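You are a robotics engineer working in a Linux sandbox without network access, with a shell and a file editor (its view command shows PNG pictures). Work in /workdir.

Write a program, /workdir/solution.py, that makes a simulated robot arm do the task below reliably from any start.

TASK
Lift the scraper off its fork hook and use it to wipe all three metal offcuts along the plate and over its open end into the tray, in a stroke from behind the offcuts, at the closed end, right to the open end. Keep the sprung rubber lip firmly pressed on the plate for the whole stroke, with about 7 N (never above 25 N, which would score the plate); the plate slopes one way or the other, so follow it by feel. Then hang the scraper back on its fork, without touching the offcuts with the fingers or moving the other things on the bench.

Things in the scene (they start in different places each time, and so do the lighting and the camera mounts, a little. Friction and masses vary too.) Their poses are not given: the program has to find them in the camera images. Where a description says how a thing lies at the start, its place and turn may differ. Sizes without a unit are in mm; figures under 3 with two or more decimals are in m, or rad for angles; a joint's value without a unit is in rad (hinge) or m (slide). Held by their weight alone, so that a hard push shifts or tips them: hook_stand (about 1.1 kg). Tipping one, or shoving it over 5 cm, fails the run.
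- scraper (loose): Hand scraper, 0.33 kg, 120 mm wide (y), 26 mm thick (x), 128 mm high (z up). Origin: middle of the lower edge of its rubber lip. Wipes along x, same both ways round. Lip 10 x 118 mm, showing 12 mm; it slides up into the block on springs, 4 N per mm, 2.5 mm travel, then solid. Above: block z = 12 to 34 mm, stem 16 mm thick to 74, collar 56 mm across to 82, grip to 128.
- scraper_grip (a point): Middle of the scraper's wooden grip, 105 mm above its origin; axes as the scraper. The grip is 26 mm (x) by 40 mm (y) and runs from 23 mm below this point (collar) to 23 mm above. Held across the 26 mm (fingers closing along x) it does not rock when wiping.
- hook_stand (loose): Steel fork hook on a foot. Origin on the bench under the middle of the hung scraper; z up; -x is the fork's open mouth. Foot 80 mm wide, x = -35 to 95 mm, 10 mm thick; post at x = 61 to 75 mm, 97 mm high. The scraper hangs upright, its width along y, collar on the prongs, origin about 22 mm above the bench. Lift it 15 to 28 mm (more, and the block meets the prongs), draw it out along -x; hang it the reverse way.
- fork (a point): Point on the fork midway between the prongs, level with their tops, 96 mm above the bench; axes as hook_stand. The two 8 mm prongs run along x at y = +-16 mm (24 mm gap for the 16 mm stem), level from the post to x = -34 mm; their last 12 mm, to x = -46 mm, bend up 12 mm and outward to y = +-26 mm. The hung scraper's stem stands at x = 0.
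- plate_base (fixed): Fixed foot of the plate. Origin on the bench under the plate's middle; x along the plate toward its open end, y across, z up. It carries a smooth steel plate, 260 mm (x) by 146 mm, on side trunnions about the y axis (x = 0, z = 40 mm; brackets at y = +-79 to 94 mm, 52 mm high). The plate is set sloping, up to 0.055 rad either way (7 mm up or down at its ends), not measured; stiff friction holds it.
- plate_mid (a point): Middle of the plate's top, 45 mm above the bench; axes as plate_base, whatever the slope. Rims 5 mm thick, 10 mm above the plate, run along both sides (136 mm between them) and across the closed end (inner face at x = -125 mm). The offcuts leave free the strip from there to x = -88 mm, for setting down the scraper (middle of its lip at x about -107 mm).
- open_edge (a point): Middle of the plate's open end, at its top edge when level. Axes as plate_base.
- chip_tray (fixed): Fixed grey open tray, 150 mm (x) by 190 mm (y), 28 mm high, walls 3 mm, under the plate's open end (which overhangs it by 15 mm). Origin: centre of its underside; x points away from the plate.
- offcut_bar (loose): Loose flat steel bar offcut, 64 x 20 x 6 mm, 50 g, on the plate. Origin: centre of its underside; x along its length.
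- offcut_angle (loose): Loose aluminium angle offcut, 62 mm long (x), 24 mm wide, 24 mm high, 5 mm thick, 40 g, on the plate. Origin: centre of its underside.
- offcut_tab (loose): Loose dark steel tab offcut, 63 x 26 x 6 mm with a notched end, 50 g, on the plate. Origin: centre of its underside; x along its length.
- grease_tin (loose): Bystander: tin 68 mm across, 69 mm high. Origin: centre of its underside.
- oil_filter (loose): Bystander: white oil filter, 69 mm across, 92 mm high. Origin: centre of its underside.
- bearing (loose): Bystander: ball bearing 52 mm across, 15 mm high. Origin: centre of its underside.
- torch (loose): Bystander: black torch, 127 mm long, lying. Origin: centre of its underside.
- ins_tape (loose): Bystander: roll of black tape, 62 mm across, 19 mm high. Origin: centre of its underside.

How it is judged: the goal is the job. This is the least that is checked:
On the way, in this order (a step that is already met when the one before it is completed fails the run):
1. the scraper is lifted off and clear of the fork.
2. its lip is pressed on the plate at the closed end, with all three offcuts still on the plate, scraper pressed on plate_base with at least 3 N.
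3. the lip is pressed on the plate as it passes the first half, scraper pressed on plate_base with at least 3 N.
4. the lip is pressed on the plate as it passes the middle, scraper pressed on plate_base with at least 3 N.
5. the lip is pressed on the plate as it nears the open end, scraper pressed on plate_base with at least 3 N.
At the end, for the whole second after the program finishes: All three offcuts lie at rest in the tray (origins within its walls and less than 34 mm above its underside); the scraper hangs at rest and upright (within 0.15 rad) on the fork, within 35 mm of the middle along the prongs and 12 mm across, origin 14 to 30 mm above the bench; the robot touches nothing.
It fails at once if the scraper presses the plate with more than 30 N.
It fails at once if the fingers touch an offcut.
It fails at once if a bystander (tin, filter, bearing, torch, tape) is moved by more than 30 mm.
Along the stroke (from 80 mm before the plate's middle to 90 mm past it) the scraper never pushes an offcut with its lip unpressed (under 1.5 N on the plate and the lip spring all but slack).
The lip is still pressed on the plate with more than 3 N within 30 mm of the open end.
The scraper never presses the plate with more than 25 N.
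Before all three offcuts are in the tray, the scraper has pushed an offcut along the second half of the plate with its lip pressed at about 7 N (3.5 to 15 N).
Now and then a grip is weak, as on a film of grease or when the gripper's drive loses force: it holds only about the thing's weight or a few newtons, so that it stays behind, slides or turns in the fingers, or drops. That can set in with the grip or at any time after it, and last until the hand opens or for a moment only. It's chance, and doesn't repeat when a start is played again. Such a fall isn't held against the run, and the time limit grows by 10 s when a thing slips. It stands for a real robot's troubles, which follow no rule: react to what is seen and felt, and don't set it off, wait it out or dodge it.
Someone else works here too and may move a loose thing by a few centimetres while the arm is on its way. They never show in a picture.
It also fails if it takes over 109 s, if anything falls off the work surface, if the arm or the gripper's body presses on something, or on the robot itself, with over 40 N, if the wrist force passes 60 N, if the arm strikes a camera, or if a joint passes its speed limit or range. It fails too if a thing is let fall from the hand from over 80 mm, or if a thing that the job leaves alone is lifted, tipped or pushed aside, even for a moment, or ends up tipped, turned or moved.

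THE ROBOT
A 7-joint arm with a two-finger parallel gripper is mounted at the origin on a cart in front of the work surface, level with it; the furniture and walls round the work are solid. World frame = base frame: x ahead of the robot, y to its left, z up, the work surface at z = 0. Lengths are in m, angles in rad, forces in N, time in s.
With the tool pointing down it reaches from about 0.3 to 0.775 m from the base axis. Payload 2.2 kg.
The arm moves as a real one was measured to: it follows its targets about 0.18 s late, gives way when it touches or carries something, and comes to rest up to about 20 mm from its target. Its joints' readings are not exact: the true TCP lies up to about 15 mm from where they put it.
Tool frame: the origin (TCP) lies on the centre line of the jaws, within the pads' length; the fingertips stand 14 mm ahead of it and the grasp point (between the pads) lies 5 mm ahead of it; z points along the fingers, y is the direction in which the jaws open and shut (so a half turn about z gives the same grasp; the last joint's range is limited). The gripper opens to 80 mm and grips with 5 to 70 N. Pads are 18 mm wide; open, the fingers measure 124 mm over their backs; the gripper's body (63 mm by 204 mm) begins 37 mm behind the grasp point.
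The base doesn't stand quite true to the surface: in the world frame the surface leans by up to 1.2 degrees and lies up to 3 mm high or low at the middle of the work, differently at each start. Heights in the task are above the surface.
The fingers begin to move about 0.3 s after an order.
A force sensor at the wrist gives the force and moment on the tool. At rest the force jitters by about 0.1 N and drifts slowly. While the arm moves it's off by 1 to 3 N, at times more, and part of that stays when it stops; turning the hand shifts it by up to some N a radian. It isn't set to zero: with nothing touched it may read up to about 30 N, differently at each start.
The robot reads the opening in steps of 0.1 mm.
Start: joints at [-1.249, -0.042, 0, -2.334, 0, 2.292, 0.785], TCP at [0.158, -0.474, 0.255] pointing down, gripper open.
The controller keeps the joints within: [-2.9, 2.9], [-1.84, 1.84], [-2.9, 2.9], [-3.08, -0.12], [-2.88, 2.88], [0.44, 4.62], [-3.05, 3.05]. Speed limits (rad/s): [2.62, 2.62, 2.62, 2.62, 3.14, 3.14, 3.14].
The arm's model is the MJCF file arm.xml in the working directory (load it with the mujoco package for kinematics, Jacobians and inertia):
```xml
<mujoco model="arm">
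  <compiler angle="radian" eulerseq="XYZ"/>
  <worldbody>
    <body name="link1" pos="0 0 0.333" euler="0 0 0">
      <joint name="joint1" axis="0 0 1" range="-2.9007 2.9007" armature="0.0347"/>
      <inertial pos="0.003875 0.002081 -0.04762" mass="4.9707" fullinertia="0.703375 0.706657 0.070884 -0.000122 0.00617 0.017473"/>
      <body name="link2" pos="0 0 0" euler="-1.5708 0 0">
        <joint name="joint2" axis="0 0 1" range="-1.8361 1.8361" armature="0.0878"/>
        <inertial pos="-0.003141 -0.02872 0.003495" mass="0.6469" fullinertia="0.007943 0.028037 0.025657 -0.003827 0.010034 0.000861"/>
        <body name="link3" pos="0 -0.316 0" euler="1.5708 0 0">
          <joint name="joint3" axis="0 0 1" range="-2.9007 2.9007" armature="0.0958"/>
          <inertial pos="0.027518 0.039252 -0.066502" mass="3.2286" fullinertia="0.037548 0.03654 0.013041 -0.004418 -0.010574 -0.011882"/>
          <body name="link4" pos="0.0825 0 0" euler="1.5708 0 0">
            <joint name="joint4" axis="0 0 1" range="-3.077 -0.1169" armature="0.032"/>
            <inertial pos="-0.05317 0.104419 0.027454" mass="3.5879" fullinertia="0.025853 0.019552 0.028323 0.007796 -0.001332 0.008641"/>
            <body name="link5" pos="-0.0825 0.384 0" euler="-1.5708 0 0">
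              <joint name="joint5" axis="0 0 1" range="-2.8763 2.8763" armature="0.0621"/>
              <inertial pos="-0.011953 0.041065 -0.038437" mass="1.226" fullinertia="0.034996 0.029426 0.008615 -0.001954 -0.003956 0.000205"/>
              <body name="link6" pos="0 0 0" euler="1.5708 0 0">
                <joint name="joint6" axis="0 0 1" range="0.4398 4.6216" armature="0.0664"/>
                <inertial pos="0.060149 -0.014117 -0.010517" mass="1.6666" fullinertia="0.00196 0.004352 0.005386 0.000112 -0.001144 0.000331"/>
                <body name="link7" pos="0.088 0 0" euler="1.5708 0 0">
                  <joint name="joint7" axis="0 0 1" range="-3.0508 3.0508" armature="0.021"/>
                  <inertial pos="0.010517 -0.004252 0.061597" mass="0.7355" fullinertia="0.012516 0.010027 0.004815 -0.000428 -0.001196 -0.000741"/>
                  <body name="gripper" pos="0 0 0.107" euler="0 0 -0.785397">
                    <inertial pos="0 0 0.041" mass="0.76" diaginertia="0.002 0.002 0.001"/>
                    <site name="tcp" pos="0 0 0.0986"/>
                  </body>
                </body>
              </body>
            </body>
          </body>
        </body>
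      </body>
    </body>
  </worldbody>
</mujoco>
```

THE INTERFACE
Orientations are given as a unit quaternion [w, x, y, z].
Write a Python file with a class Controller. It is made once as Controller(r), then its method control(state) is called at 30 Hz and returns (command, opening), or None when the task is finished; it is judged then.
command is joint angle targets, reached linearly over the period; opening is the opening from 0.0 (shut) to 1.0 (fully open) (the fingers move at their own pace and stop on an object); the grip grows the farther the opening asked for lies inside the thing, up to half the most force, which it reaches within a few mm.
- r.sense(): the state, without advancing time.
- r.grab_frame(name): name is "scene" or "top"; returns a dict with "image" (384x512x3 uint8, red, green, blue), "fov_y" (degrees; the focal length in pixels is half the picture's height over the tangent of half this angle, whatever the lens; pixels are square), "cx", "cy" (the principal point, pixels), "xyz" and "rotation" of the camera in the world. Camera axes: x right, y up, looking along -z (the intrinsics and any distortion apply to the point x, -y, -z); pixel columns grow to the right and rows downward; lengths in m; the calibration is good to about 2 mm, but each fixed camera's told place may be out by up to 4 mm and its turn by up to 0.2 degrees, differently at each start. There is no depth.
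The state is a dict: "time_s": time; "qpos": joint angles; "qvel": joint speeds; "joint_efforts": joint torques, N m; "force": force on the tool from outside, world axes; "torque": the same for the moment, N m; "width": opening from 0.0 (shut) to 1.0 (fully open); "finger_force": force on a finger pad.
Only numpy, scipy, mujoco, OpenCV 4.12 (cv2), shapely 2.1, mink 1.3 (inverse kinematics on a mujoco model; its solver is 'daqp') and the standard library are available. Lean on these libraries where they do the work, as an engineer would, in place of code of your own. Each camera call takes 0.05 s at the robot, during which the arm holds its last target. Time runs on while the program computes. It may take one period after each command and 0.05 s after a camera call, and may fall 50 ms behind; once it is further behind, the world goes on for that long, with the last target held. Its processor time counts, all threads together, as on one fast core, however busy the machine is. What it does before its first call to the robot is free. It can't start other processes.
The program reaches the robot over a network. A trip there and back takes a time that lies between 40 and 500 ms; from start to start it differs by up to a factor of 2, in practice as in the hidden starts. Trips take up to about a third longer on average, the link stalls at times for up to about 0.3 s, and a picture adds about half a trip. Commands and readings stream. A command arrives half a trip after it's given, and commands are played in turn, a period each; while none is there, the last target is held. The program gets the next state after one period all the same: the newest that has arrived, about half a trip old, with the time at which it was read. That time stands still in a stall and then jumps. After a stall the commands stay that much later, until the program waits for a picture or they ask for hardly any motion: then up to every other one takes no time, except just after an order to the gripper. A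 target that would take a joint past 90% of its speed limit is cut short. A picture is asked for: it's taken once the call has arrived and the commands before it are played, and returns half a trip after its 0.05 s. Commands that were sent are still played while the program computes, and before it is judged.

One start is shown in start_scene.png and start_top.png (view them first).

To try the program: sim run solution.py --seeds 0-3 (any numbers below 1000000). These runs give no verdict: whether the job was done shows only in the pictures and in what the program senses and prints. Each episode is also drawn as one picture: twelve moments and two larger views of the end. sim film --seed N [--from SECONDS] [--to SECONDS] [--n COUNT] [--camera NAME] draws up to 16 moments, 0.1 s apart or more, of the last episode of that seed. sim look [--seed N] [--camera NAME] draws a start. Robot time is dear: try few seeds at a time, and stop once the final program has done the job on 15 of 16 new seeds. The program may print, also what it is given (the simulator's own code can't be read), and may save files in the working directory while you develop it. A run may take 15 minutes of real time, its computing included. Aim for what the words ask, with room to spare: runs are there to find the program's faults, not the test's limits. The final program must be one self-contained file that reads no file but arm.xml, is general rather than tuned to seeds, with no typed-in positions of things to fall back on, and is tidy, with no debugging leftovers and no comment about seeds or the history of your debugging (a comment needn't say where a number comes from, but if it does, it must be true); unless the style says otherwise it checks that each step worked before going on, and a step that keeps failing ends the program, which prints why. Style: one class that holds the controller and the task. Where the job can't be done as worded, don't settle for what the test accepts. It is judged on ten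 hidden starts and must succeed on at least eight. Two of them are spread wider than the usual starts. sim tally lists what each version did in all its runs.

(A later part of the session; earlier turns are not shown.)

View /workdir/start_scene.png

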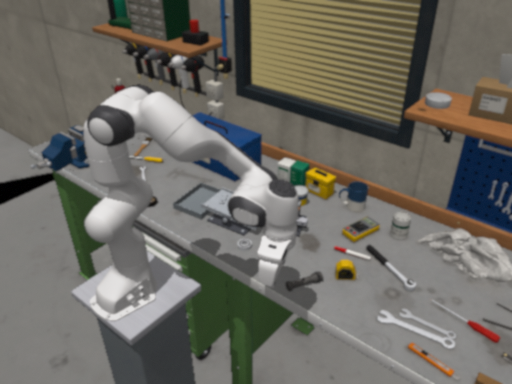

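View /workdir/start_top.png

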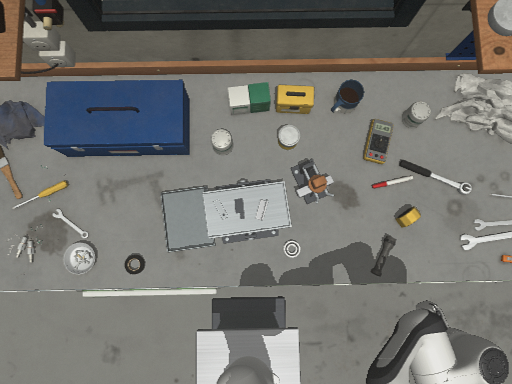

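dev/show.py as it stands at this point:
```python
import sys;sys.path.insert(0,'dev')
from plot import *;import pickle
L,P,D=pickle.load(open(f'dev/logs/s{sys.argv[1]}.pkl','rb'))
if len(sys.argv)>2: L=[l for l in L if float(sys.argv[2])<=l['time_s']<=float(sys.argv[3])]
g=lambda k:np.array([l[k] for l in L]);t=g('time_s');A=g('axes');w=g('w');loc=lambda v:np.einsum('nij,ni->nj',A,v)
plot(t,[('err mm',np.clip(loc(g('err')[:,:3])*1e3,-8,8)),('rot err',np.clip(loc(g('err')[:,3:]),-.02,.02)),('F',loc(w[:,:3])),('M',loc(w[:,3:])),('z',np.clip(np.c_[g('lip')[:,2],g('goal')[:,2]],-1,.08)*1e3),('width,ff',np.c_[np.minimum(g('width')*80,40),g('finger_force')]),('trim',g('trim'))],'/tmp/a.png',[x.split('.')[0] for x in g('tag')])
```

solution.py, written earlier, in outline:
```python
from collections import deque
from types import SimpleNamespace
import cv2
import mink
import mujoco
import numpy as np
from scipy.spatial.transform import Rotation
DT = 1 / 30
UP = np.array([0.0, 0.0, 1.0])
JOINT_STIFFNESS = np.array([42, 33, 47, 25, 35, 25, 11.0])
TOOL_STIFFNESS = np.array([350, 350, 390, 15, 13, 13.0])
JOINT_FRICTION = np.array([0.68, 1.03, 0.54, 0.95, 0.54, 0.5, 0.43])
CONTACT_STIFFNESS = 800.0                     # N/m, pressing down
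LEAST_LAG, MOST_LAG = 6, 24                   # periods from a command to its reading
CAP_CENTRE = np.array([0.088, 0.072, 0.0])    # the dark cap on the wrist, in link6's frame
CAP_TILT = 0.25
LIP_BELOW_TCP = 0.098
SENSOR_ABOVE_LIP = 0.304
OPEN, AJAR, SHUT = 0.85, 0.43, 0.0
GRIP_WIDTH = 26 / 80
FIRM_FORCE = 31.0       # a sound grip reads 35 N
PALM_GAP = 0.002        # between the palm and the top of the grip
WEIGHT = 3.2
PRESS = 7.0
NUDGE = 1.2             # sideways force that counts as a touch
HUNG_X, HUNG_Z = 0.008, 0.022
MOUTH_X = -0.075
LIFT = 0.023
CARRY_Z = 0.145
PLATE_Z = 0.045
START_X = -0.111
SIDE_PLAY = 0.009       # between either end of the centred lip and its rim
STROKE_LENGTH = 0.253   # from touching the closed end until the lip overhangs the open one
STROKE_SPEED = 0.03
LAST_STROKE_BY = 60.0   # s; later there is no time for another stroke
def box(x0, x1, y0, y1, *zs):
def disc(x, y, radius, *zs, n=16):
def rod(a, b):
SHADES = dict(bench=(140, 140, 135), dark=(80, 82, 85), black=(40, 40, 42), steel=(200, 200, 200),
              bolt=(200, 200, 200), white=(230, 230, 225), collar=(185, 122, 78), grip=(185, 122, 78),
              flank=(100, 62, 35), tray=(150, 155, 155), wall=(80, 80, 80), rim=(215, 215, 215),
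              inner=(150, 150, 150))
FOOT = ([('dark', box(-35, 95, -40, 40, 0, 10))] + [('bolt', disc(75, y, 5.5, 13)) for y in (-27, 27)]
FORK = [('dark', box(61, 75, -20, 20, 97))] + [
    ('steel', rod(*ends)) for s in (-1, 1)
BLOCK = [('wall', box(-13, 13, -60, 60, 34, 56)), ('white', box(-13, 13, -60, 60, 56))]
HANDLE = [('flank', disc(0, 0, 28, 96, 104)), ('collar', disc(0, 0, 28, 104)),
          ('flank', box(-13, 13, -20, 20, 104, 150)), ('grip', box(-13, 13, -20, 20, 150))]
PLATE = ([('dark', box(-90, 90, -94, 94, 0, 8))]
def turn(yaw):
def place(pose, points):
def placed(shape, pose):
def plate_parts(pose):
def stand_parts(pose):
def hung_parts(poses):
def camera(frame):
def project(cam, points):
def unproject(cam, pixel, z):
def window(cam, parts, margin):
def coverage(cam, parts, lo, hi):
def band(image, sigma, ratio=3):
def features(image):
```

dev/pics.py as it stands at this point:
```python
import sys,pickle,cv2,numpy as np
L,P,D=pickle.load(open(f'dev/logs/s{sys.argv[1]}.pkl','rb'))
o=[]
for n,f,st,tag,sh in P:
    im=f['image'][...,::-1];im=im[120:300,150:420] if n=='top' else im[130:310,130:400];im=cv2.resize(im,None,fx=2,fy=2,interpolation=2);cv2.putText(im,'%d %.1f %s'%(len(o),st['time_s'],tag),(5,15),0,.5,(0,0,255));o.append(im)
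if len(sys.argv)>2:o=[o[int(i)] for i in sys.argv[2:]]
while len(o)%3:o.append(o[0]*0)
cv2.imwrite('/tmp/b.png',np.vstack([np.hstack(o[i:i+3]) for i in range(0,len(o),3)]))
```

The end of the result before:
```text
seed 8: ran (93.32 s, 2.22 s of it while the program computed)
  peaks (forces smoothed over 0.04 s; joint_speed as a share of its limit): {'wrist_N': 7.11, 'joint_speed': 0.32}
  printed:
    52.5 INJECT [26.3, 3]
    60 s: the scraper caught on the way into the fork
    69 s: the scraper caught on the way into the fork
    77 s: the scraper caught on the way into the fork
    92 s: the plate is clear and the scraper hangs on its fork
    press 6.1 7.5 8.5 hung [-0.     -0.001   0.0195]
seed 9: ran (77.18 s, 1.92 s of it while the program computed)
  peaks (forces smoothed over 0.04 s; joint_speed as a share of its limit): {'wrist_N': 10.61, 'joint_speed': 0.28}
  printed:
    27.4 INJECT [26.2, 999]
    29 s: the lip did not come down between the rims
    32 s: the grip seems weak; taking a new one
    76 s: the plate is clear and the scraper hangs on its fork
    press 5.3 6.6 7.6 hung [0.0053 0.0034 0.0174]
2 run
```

```bash
cd /workdir; python - <<'E'
import pickle,numpy as np,sys
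sys.path.insert(0,'.')
from solution import *
np.set_printoptions(precision=3,suppress=True,linewidth=200)
L,P,D=pickle.load(open('dev/logs/s8.pkl','rb'))
for p in P:
    if p[0]=='top' and 45<p[2]['time_s']<85:
        c=camera(p[1]);print(p[2]['time_s'],refine(c,stand_parts,search(c,stand_parts,D['stand'],.08,D['stand'][2]+np.radians(np.arange(-36,37,6)))[0]))
E
python dev/show.py 8 55 90; sed -i 's/np.clip(np.c_\[g(.lip.)\[:,2\],g(.goal.)\[:,2\]\],-1,.08)/np.clip(np.c_[g("lip")[:,2],g("goal")[:,2]],-1,.11)/' dev/show.py; python dev/show.py 8 55 90
```

View /tmp/a.png

```text
52.25 (array([ 0.562, -0.262,  6.025]), np.float32(0.9052431))
61.6333 (array([ 0.573, -0.267,  6.049]), np.float32(0.90217996))
70.5083 (array([ 0.58 , -0.27 ,  6.062]), np.float32(0.9007856))
78.7917 (array([ 0.585, -0.272,  6.072]), np.float32(0.8986863))
```

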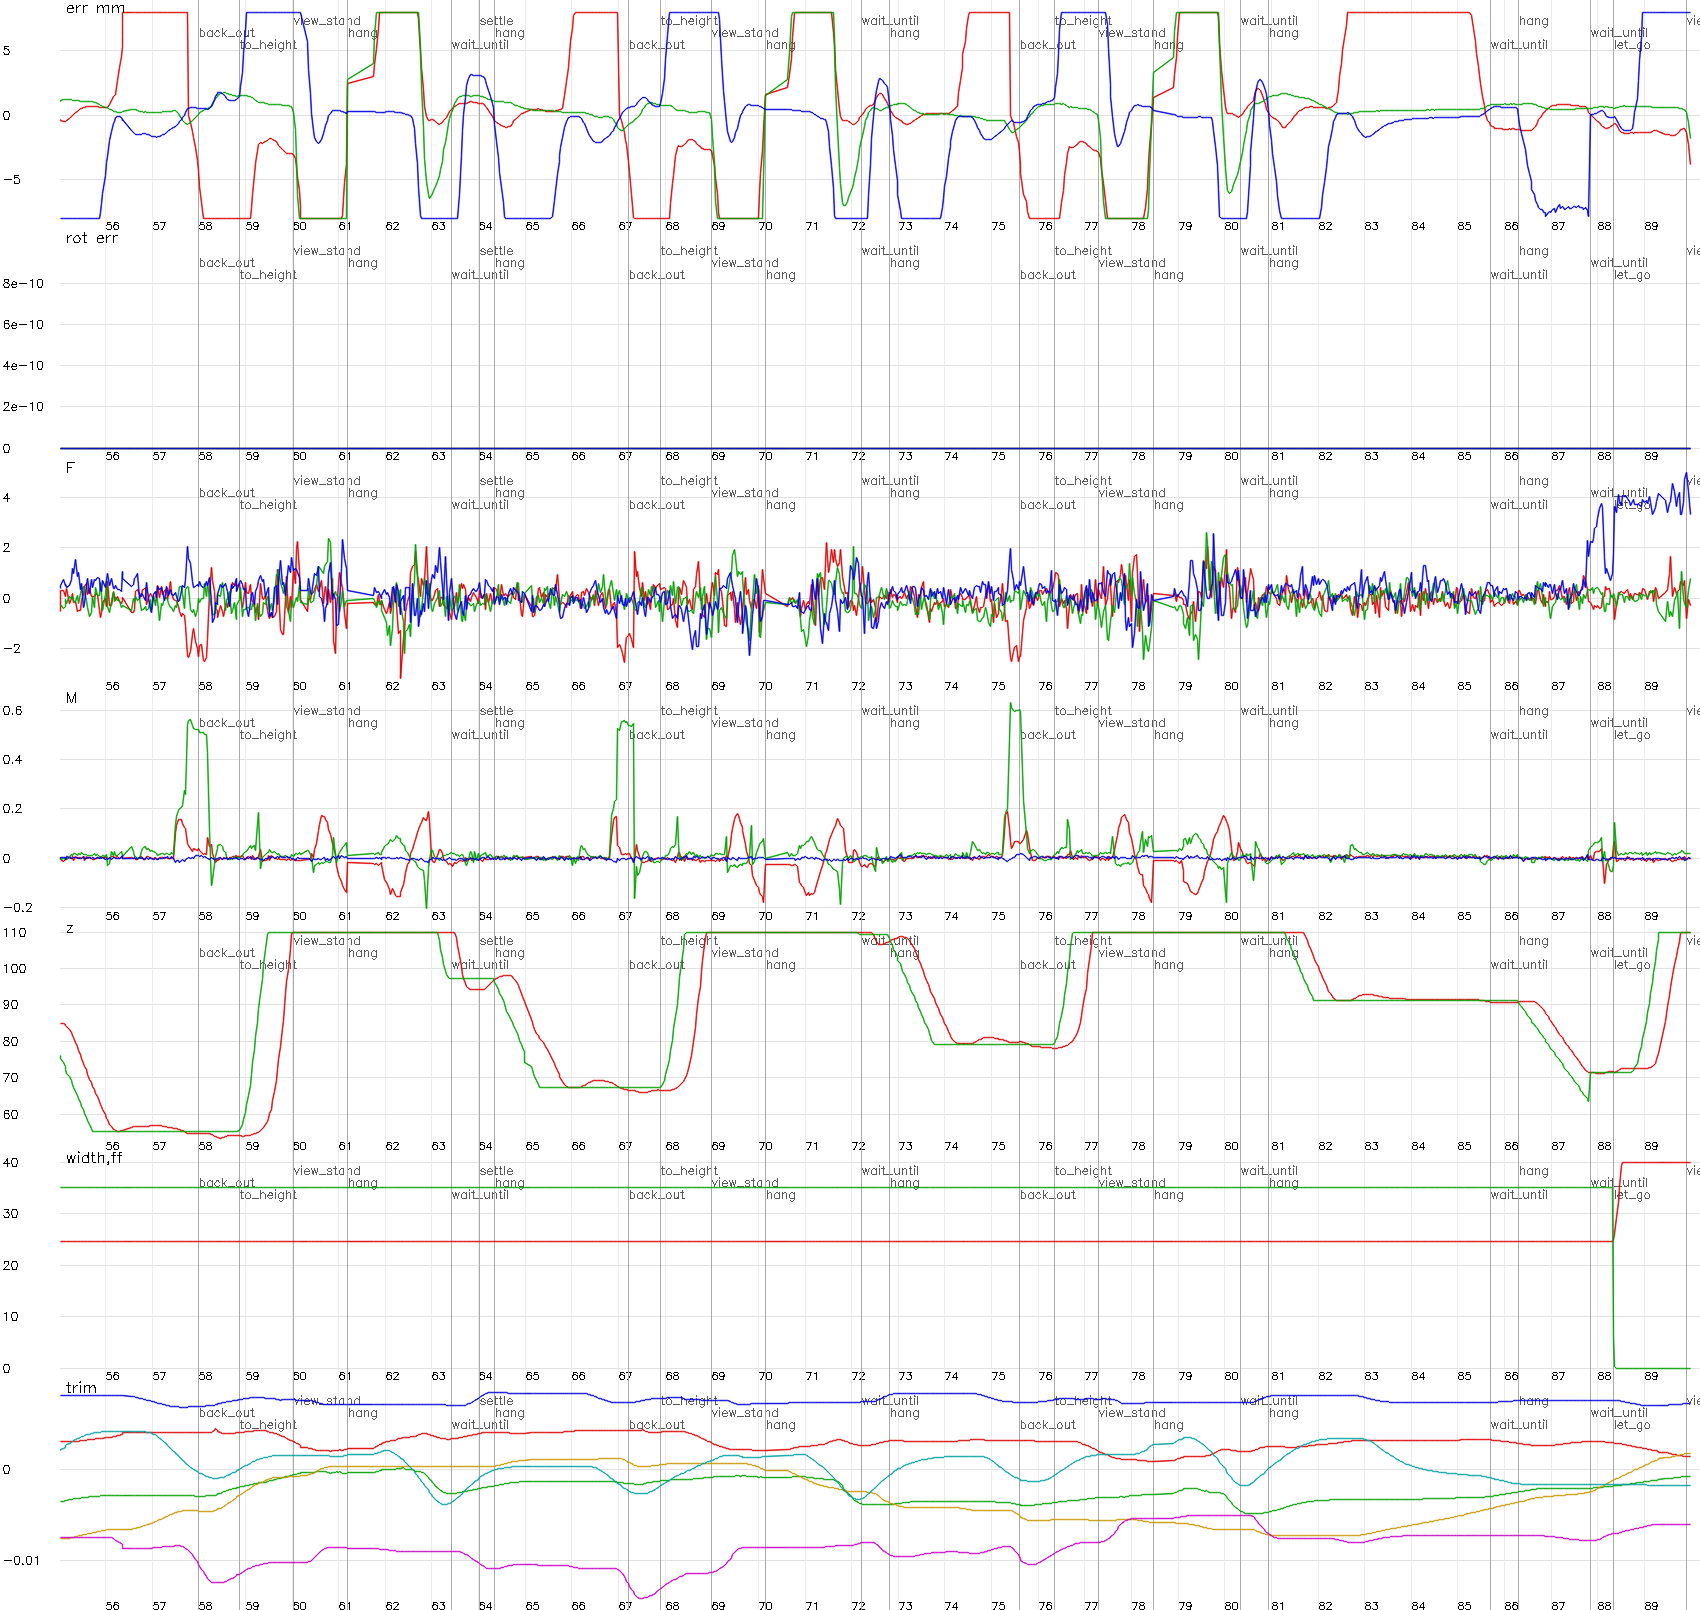

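```bash
cd /workdir; sim run solution.py --seeds 100-107
```

```text
seed 100: ran (66.38 s, 1.9 s of it while the program computed)
  peaks (forces smoothed over 0.04 s; joint_speed as a share of its limit): {'wrist_N': 7.27, 'joint_speed': 0.22}
  printed:
    65 s: the plate is clear and the scraper hangs on its fork
seed 101: ran (68.18 s, 1.83 s of it while the program computed)
  peaks (forces smoothed over 0.04 s; joint_speed as a share of its limit): {'wrist_N': 10.28, 'joint_speed': 0.31}
  printed:
    67 s: the plate is clear and the scraper hangs on its fork
seed 102: ran (64.8 s, 1.84 s of it while the program computed)
  peaks (forces smoothed over 0.04 s; joint_speed as a share of its limit): {'wrist_N': 7.2, 'joint_speed': 0.3}
  printed:
    63 s: the plate is clear and the scraper hangs on its fork
seed 103: ran (66.68 s, 1.9 s of it while the program computed)
  peaks (forces smoothed over 0.04 s; joint_speed as a share of its limit): {'wrist_N': 8.77, 'joint_speed': 0.32}
  printed:
    65 s: the plate is clear and the scraper hangs on its fork
seed 104: ran (65.82 s, 1.99 s of it while the program computed)
  peaks (forces smoothed over 0.04 s; joint_speed as a share of its limit): {'wrist_N': 8.02, 'joint_speed': 0.29}
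  printed:
    64 s: the plate is clear and the scraper hangs on its fork
seed 105: ran (68.01 s, 1.95 s of it while the program computed)
  peaks (forces smoothed over 0.04 s; joint_speed as a share of its limit): {'wrist_N': 6.97, 'joint_speed': 0.36}
  printed:
    66 s: the plate is clear and the scraper hangs on its fork
seed 106: ran (69.89 s, 1.96 s of it while the program computed)
  peaks (forces smoothed over 0.04 s; joint_speed as a share of its limit): {'wrist_N': 7.85, 'joint_speed': 0.35}
  printed:
    68 s: the plate is clear and the scraper hangs on its fork
seed 107: ran (66.38 s, 1.93 s of it while the program computed)
  peaks (forces smoothed over 0.04 s; joint_speed as a share of its limit): {'wrist_N': 5.89, 'joint_speed': 0.26}
  printed:
    65 s: the plate is clear and the scraper hangs on its fork
seed 100 drawn, picture: /workdir/pics/film_65_100.png
seed 101 drawn, picture: /workdir/pics/film_65_101.png
seed 102 drawn, picture: /workdir/pics/film_65_102.png
seed 103 drawn, picture: /workdir/pics/film_65_103.png
seed 104 drawn, picture: /workdir/pics/film_65_104.png
seed 105 drawn, picture: /workdir/pics/film_65_105.png
seed 106 drawn, picture: /workdir/pics/film_65_106.png
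seed 107 drawn, picture: /workdir/pics/film_65_107.png
8 run
```

```bash
cd /workdir; sim run solution.py --seeds 108-115 | grep -v drawn; python - <<'E'
import cv2,glob,numpy as np
o=[]
for s in range(100,116):
    im=cv2.imread(glob.glob(f'pics/film_*_{s}.png')[-1]);c=cv2.resize(im[675+150:675+340,150:490],None,fx=1.45,fy=1.45,interpolation=2);cv2.putText(c,str(s),(5,20),0,.7,(0,0,255),2);o.append(c)
cv2.imwrite('/tmp/b.png',np.vstack([np.hstack(o[i:i+4]) for i in range(0,16,4)]))
E
```

View /tmp/b.png

```text
seed 108: ran (66.53 s, 1.91 s of it while the program computed)
  peaks (forces smoothed over 0.04 s; joint_speed as a share of its limit): {'wrist_N': 7.51, 'joint_speed': 0.22}
  printed:
    65 s: the plate is clear and the scraper hangs on its fork
seed 109: ran (68.8 s, 2.03 s of it while the program computed)
  peaks (forces smoothed over 0.04 s; joint_speed as a share of its limit): {'wrist_N': 8.28, 'joint_speed': 0.35}
  printed:
    67 s: the plate is clear and the scraper hangs on its fork
seed 110: ran (70.9 s, 1.89 s of it while the program computed)
  peaks (forces smoothed over 0.04 s; joint_speed as a share of its limit): {'wrist_N': 8.3, 'joint_speed': 0.29}
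  printed:
    69 s: the plate is clear and the scraper hangs on its fork
seed 111: ran (72.18 s, 2.18 s of it while the program computed)
  peaks (forces smoothed over 0.04 s; joint_speed as a share of its limit): {'wrist_N': 5.87, 'joint_speed': 0.25}
  printed:
    7 s: the scraper seems to have been moved
    71 s: the plate is clear and the scraper hangs on its fork
seed 112: ran (66.28 s, 1.91 s of it while the program computed)
  peaks (forces smoothed over 0.04 s; joint_speed as a share of its limit): {'wrist_N': 7.87, 'joint_speed': 0.36}
  printed:
    65 s: the plate is clear and the scraper hangs on its fork
seed 113: ran (68.19 s, 1.93 s of it while the program computed)
  peaks (forces smoothed over 0.04 s; joint_speed as a share of its limit): {'wrist_N': 8.19, 'joint_speed': 0.35}
  printed:
    67 s: the plate is clear and the scraper hangs on its fork
seed 114: ran (66.89 s, 1.45 s of it while the program computed)
  peaks (forces smoothed over 0.04 s; joint_speed as a share of its limit): {'wrist_N': 6.9, 'joint_speed': 0.32}
  printed:
    65 s: the plate is clear and the scraper hangs on its fork
seed 115: ran (68.58 s, 1.86 s of it while the program computed)
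  peaks (forces smoothed over 0.04 s; joint_speed as a share of its limit): {'wrist_N': 6.82, 'joint_speed': 0.36}
  printed:
    67 s: the plate is clear and the scraper hangs on its fork
8 run
```

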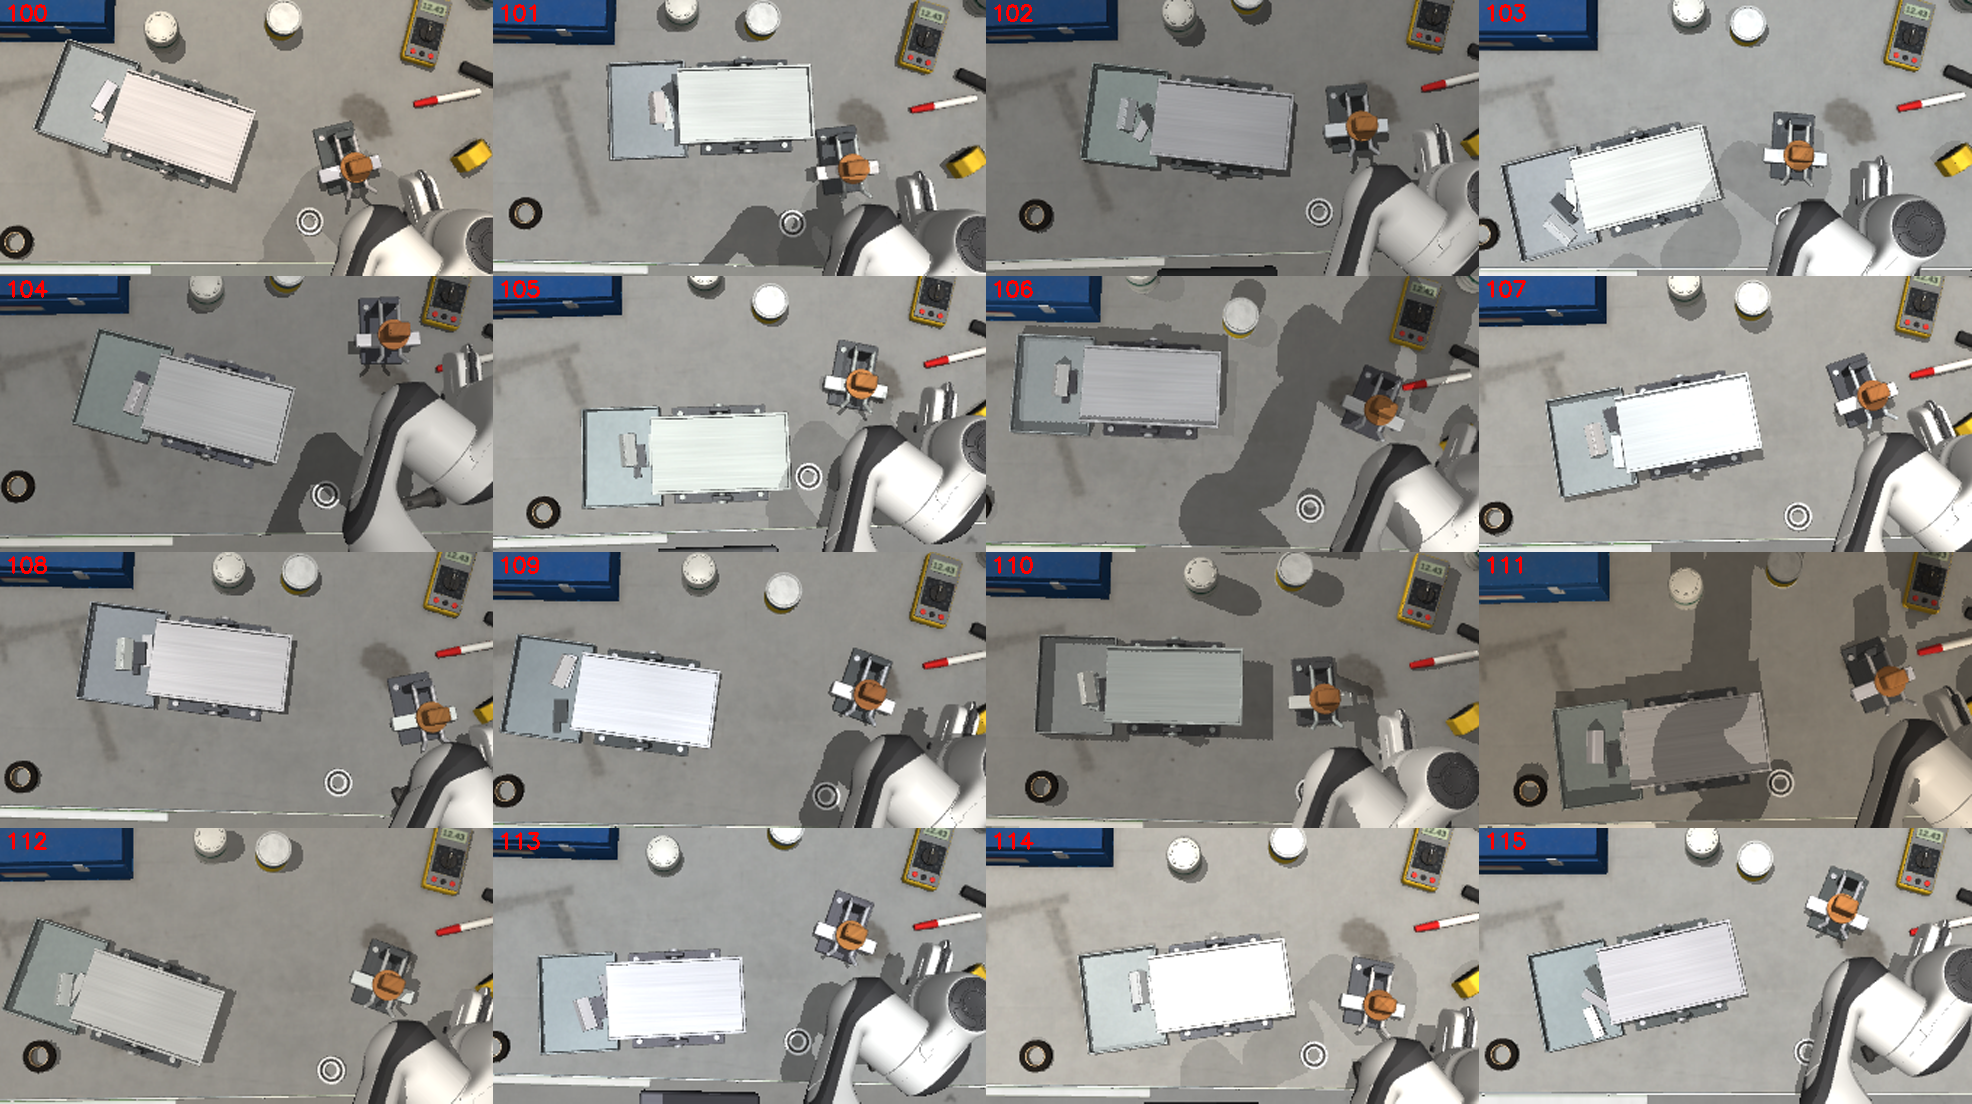

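```bash
cd /workdir; python - <<'E'
import cv2,glob,numpy as np,subprocess
o=[];d=[]
cs=[(105,100),(660,108),(1130,118),(1565,205),(135,395),(630,450),(1065,380),(1605,438),(135,655),(565,690),(1090,690),(1600,745),(70,990),(590,1010),(1140,990),(1595,1010)]
for k,s in enumerate(range(100,116)):
    im=cv2.imread(glob.glob(f'pics/film_*_{s}.png')[-1]);x=int((cs[k][0]-493*(k%4))/1.45+150);y=int((cs[k][1]-276*(k//4))/1.45+825)
    c=cv2.resize(im[y-40:y+40,x-30:x+30],None,fx=4,fy=4,interpolation=2);cv2.putText(c,str(s),(5,20),0,.7,(0,0,255),2);o.append(c)
    p=subprocess.run(f'sim look --seed {s} --camera top',shell=True,capture_output=True,text=True).stdout.split()[-1]
    a=cv2.resize(cv2.imread(p),(600,450));b=im[675:1125,:600];a=a*(b.mean()/a.mean())
    c=np.clip(128+b-a,0,255).astype('u1')[110:350,100:540];cv2.putText(c,str(s),(5,20),0,.7,(0,0,255),2);d.append(c)
cv2.imwrite('/tmp/a.png',np.vstack([np.hstack(o[i:i+8]) for i in (0,8)]));cv2.imwrite('/tmp/b.png',np.vstack([np.hstack(d[i:i+4]) for i in range(0,16,4)]))
E
sim tally; grep -n -i -e seed -e note -e debug solution.py; wc -l solution.py
```

View /tmp/a.png

View /tmp/b.png

```text
version 1, dev/probe.py: 2 runs, on seeds 0-1; peak wrist force 0 N, highest fall 0 mm, largest shift of a thing to be left alone 0 mm
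version 2, dev/exp1.py: 1 runs, on seeds 0; peak wrist force 15 N, highest fall 0 mm, largest shift of a thing to be left alone 0 mm
version 3, dev/logged.py: 2 runs, on seeds 0-1; peak wrist force 7 N, highest fall 23 mm, largest shift of a thing to be left alone 0 mm
version 4, dev/logged.py: 6 runs, on seeds 1-6; peak wrist force 15 N, highest fall 18 mm, largest shift of a thing to be left alone 0 mm
version 5, dev/probe.py: 20 runs, on seeds 7-26; peak wrist force 0 N, highest fall 0 mm, largest shift of a thing to be left alone 0 mm
version 6, dev/logged.py: 6 runs, on seeds 7-12; peak wrist force 8 N, highest fall 20 mm, largest shift of a thing to be left alone 0 mm
version 7, dev/logged.py: 3 runs, on seeds 7-9; peak wrist force 8 N, highest fall 21 mm, largest shift of a thing to be left alone 0 mm
version 8, dev/logged.py: 3 runs, on seeds 9-11; peak wrist force 11 N, highest fall 15 mm, largest shift of a thing to be left alone 0 mm
version 9, dev/logged.py: 8 runs, on seeds 13-20; peak wrist force 8 N, highest fall 18 mm, largest shift of a thing to be left alone 0 mm
version 10, dev/logged.py: 4 runs, on seeds 7-10; peak wrist force 8 N, highest fall 18 mm, largest shift of a thing to be left alone 0 mm
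version 11, dev/logged.py: 2 runs, on seeds 8-9; peak wrist force 11 N, highest fall 21 mm, largest shift of a thing to be left alone 0 mm
version 12, solution.py as it stands: 16 runs, on seeds 100-115; peak wrist force 10 N, highest fall 25 mm, largest shift of a thing to be left alone 0 mm
789 solution.py
```

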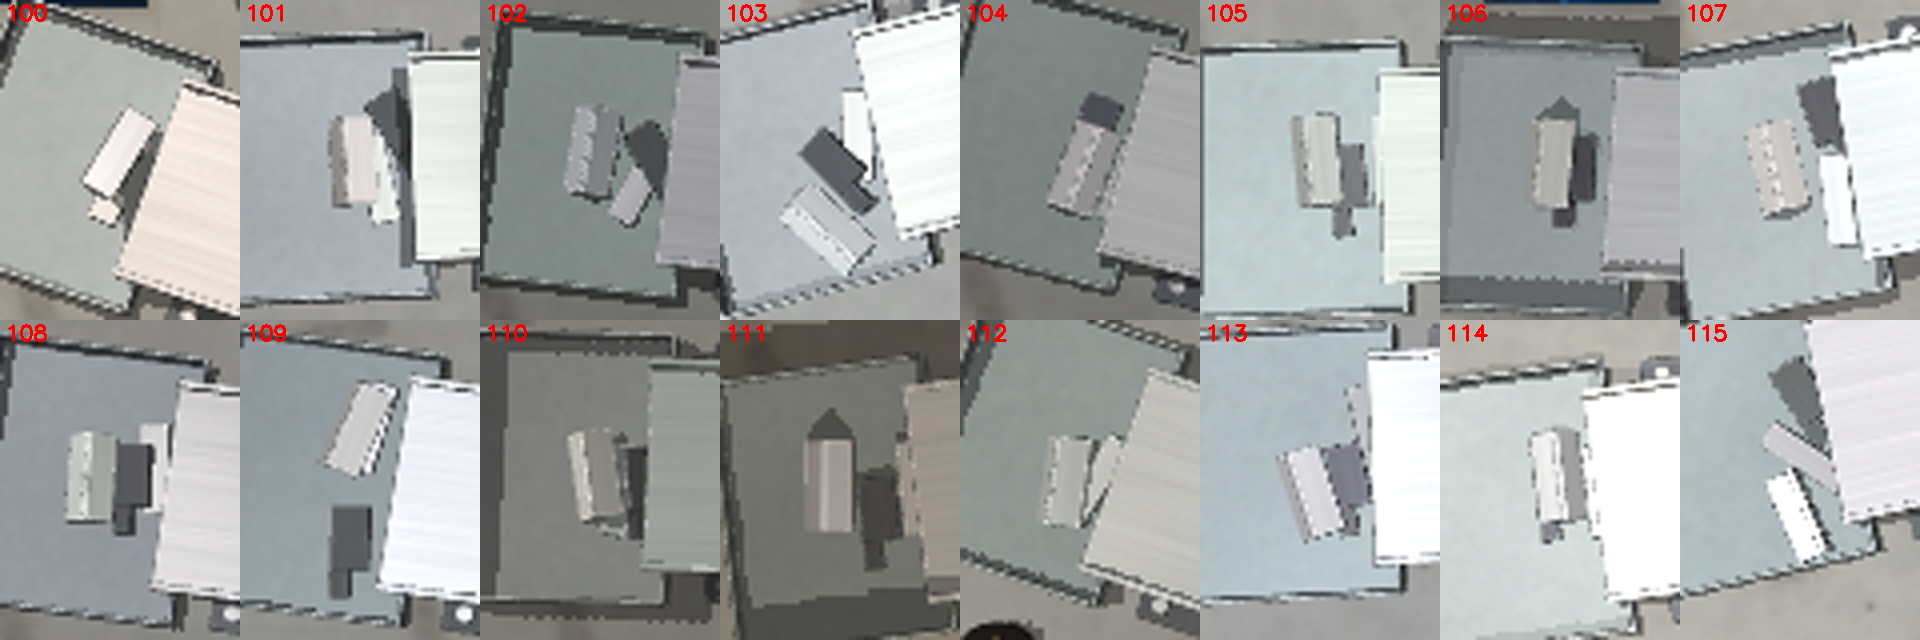

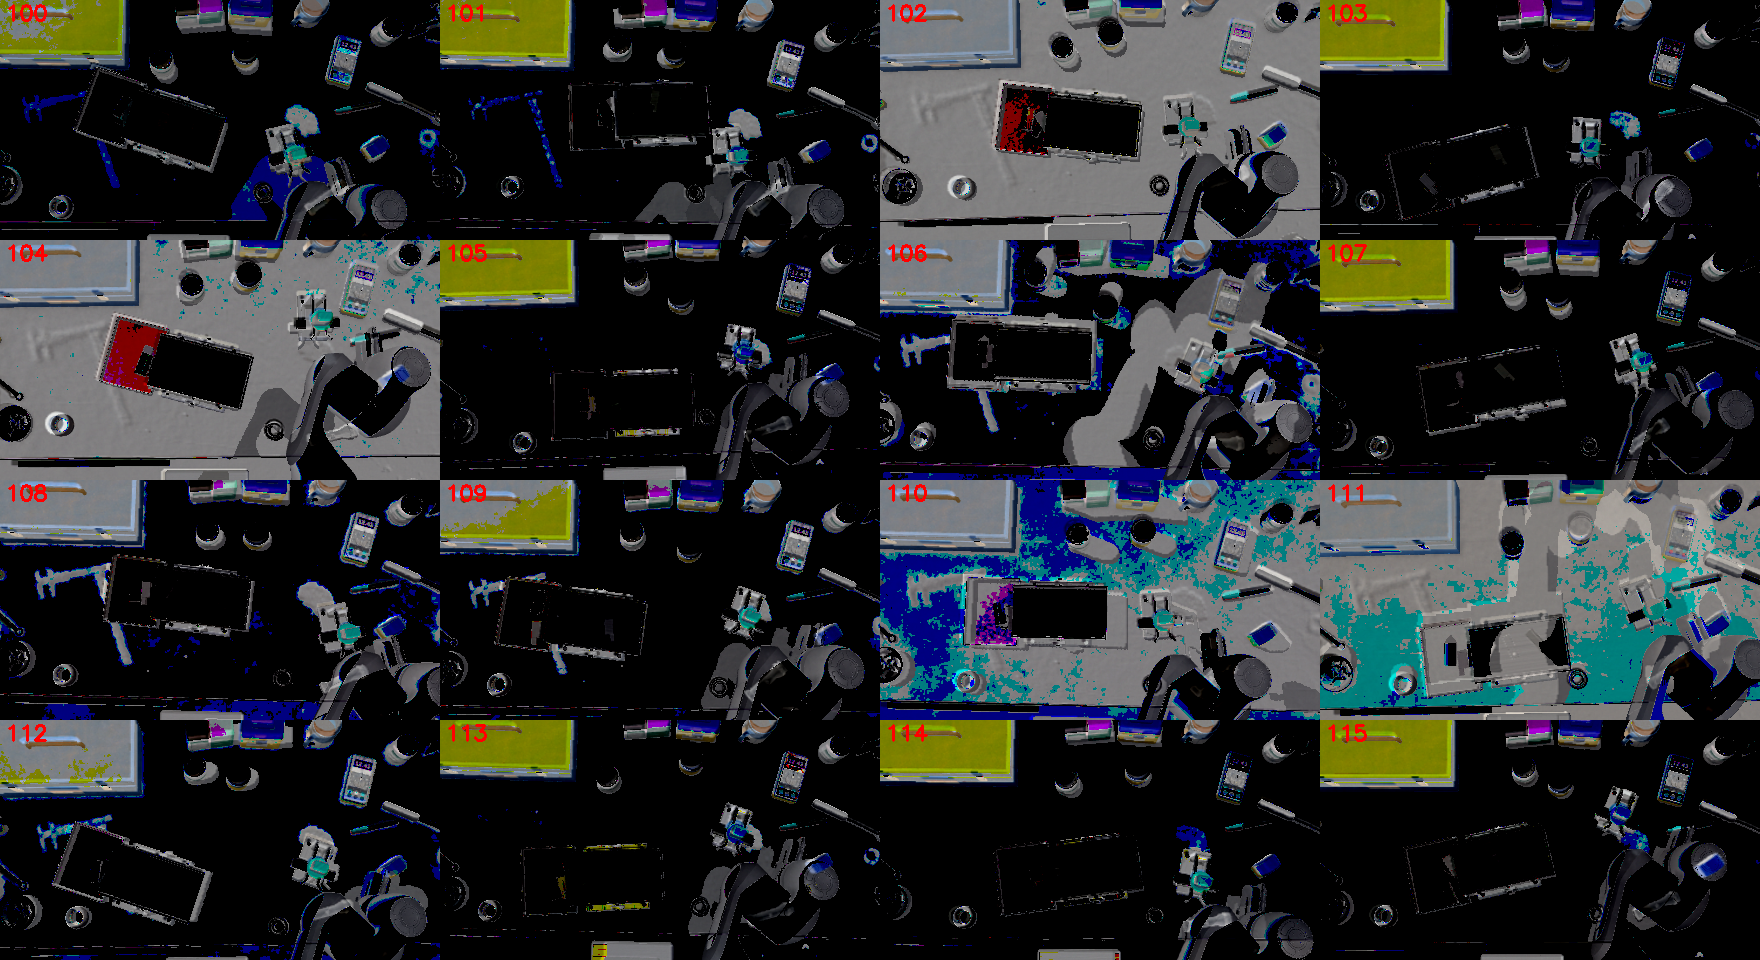

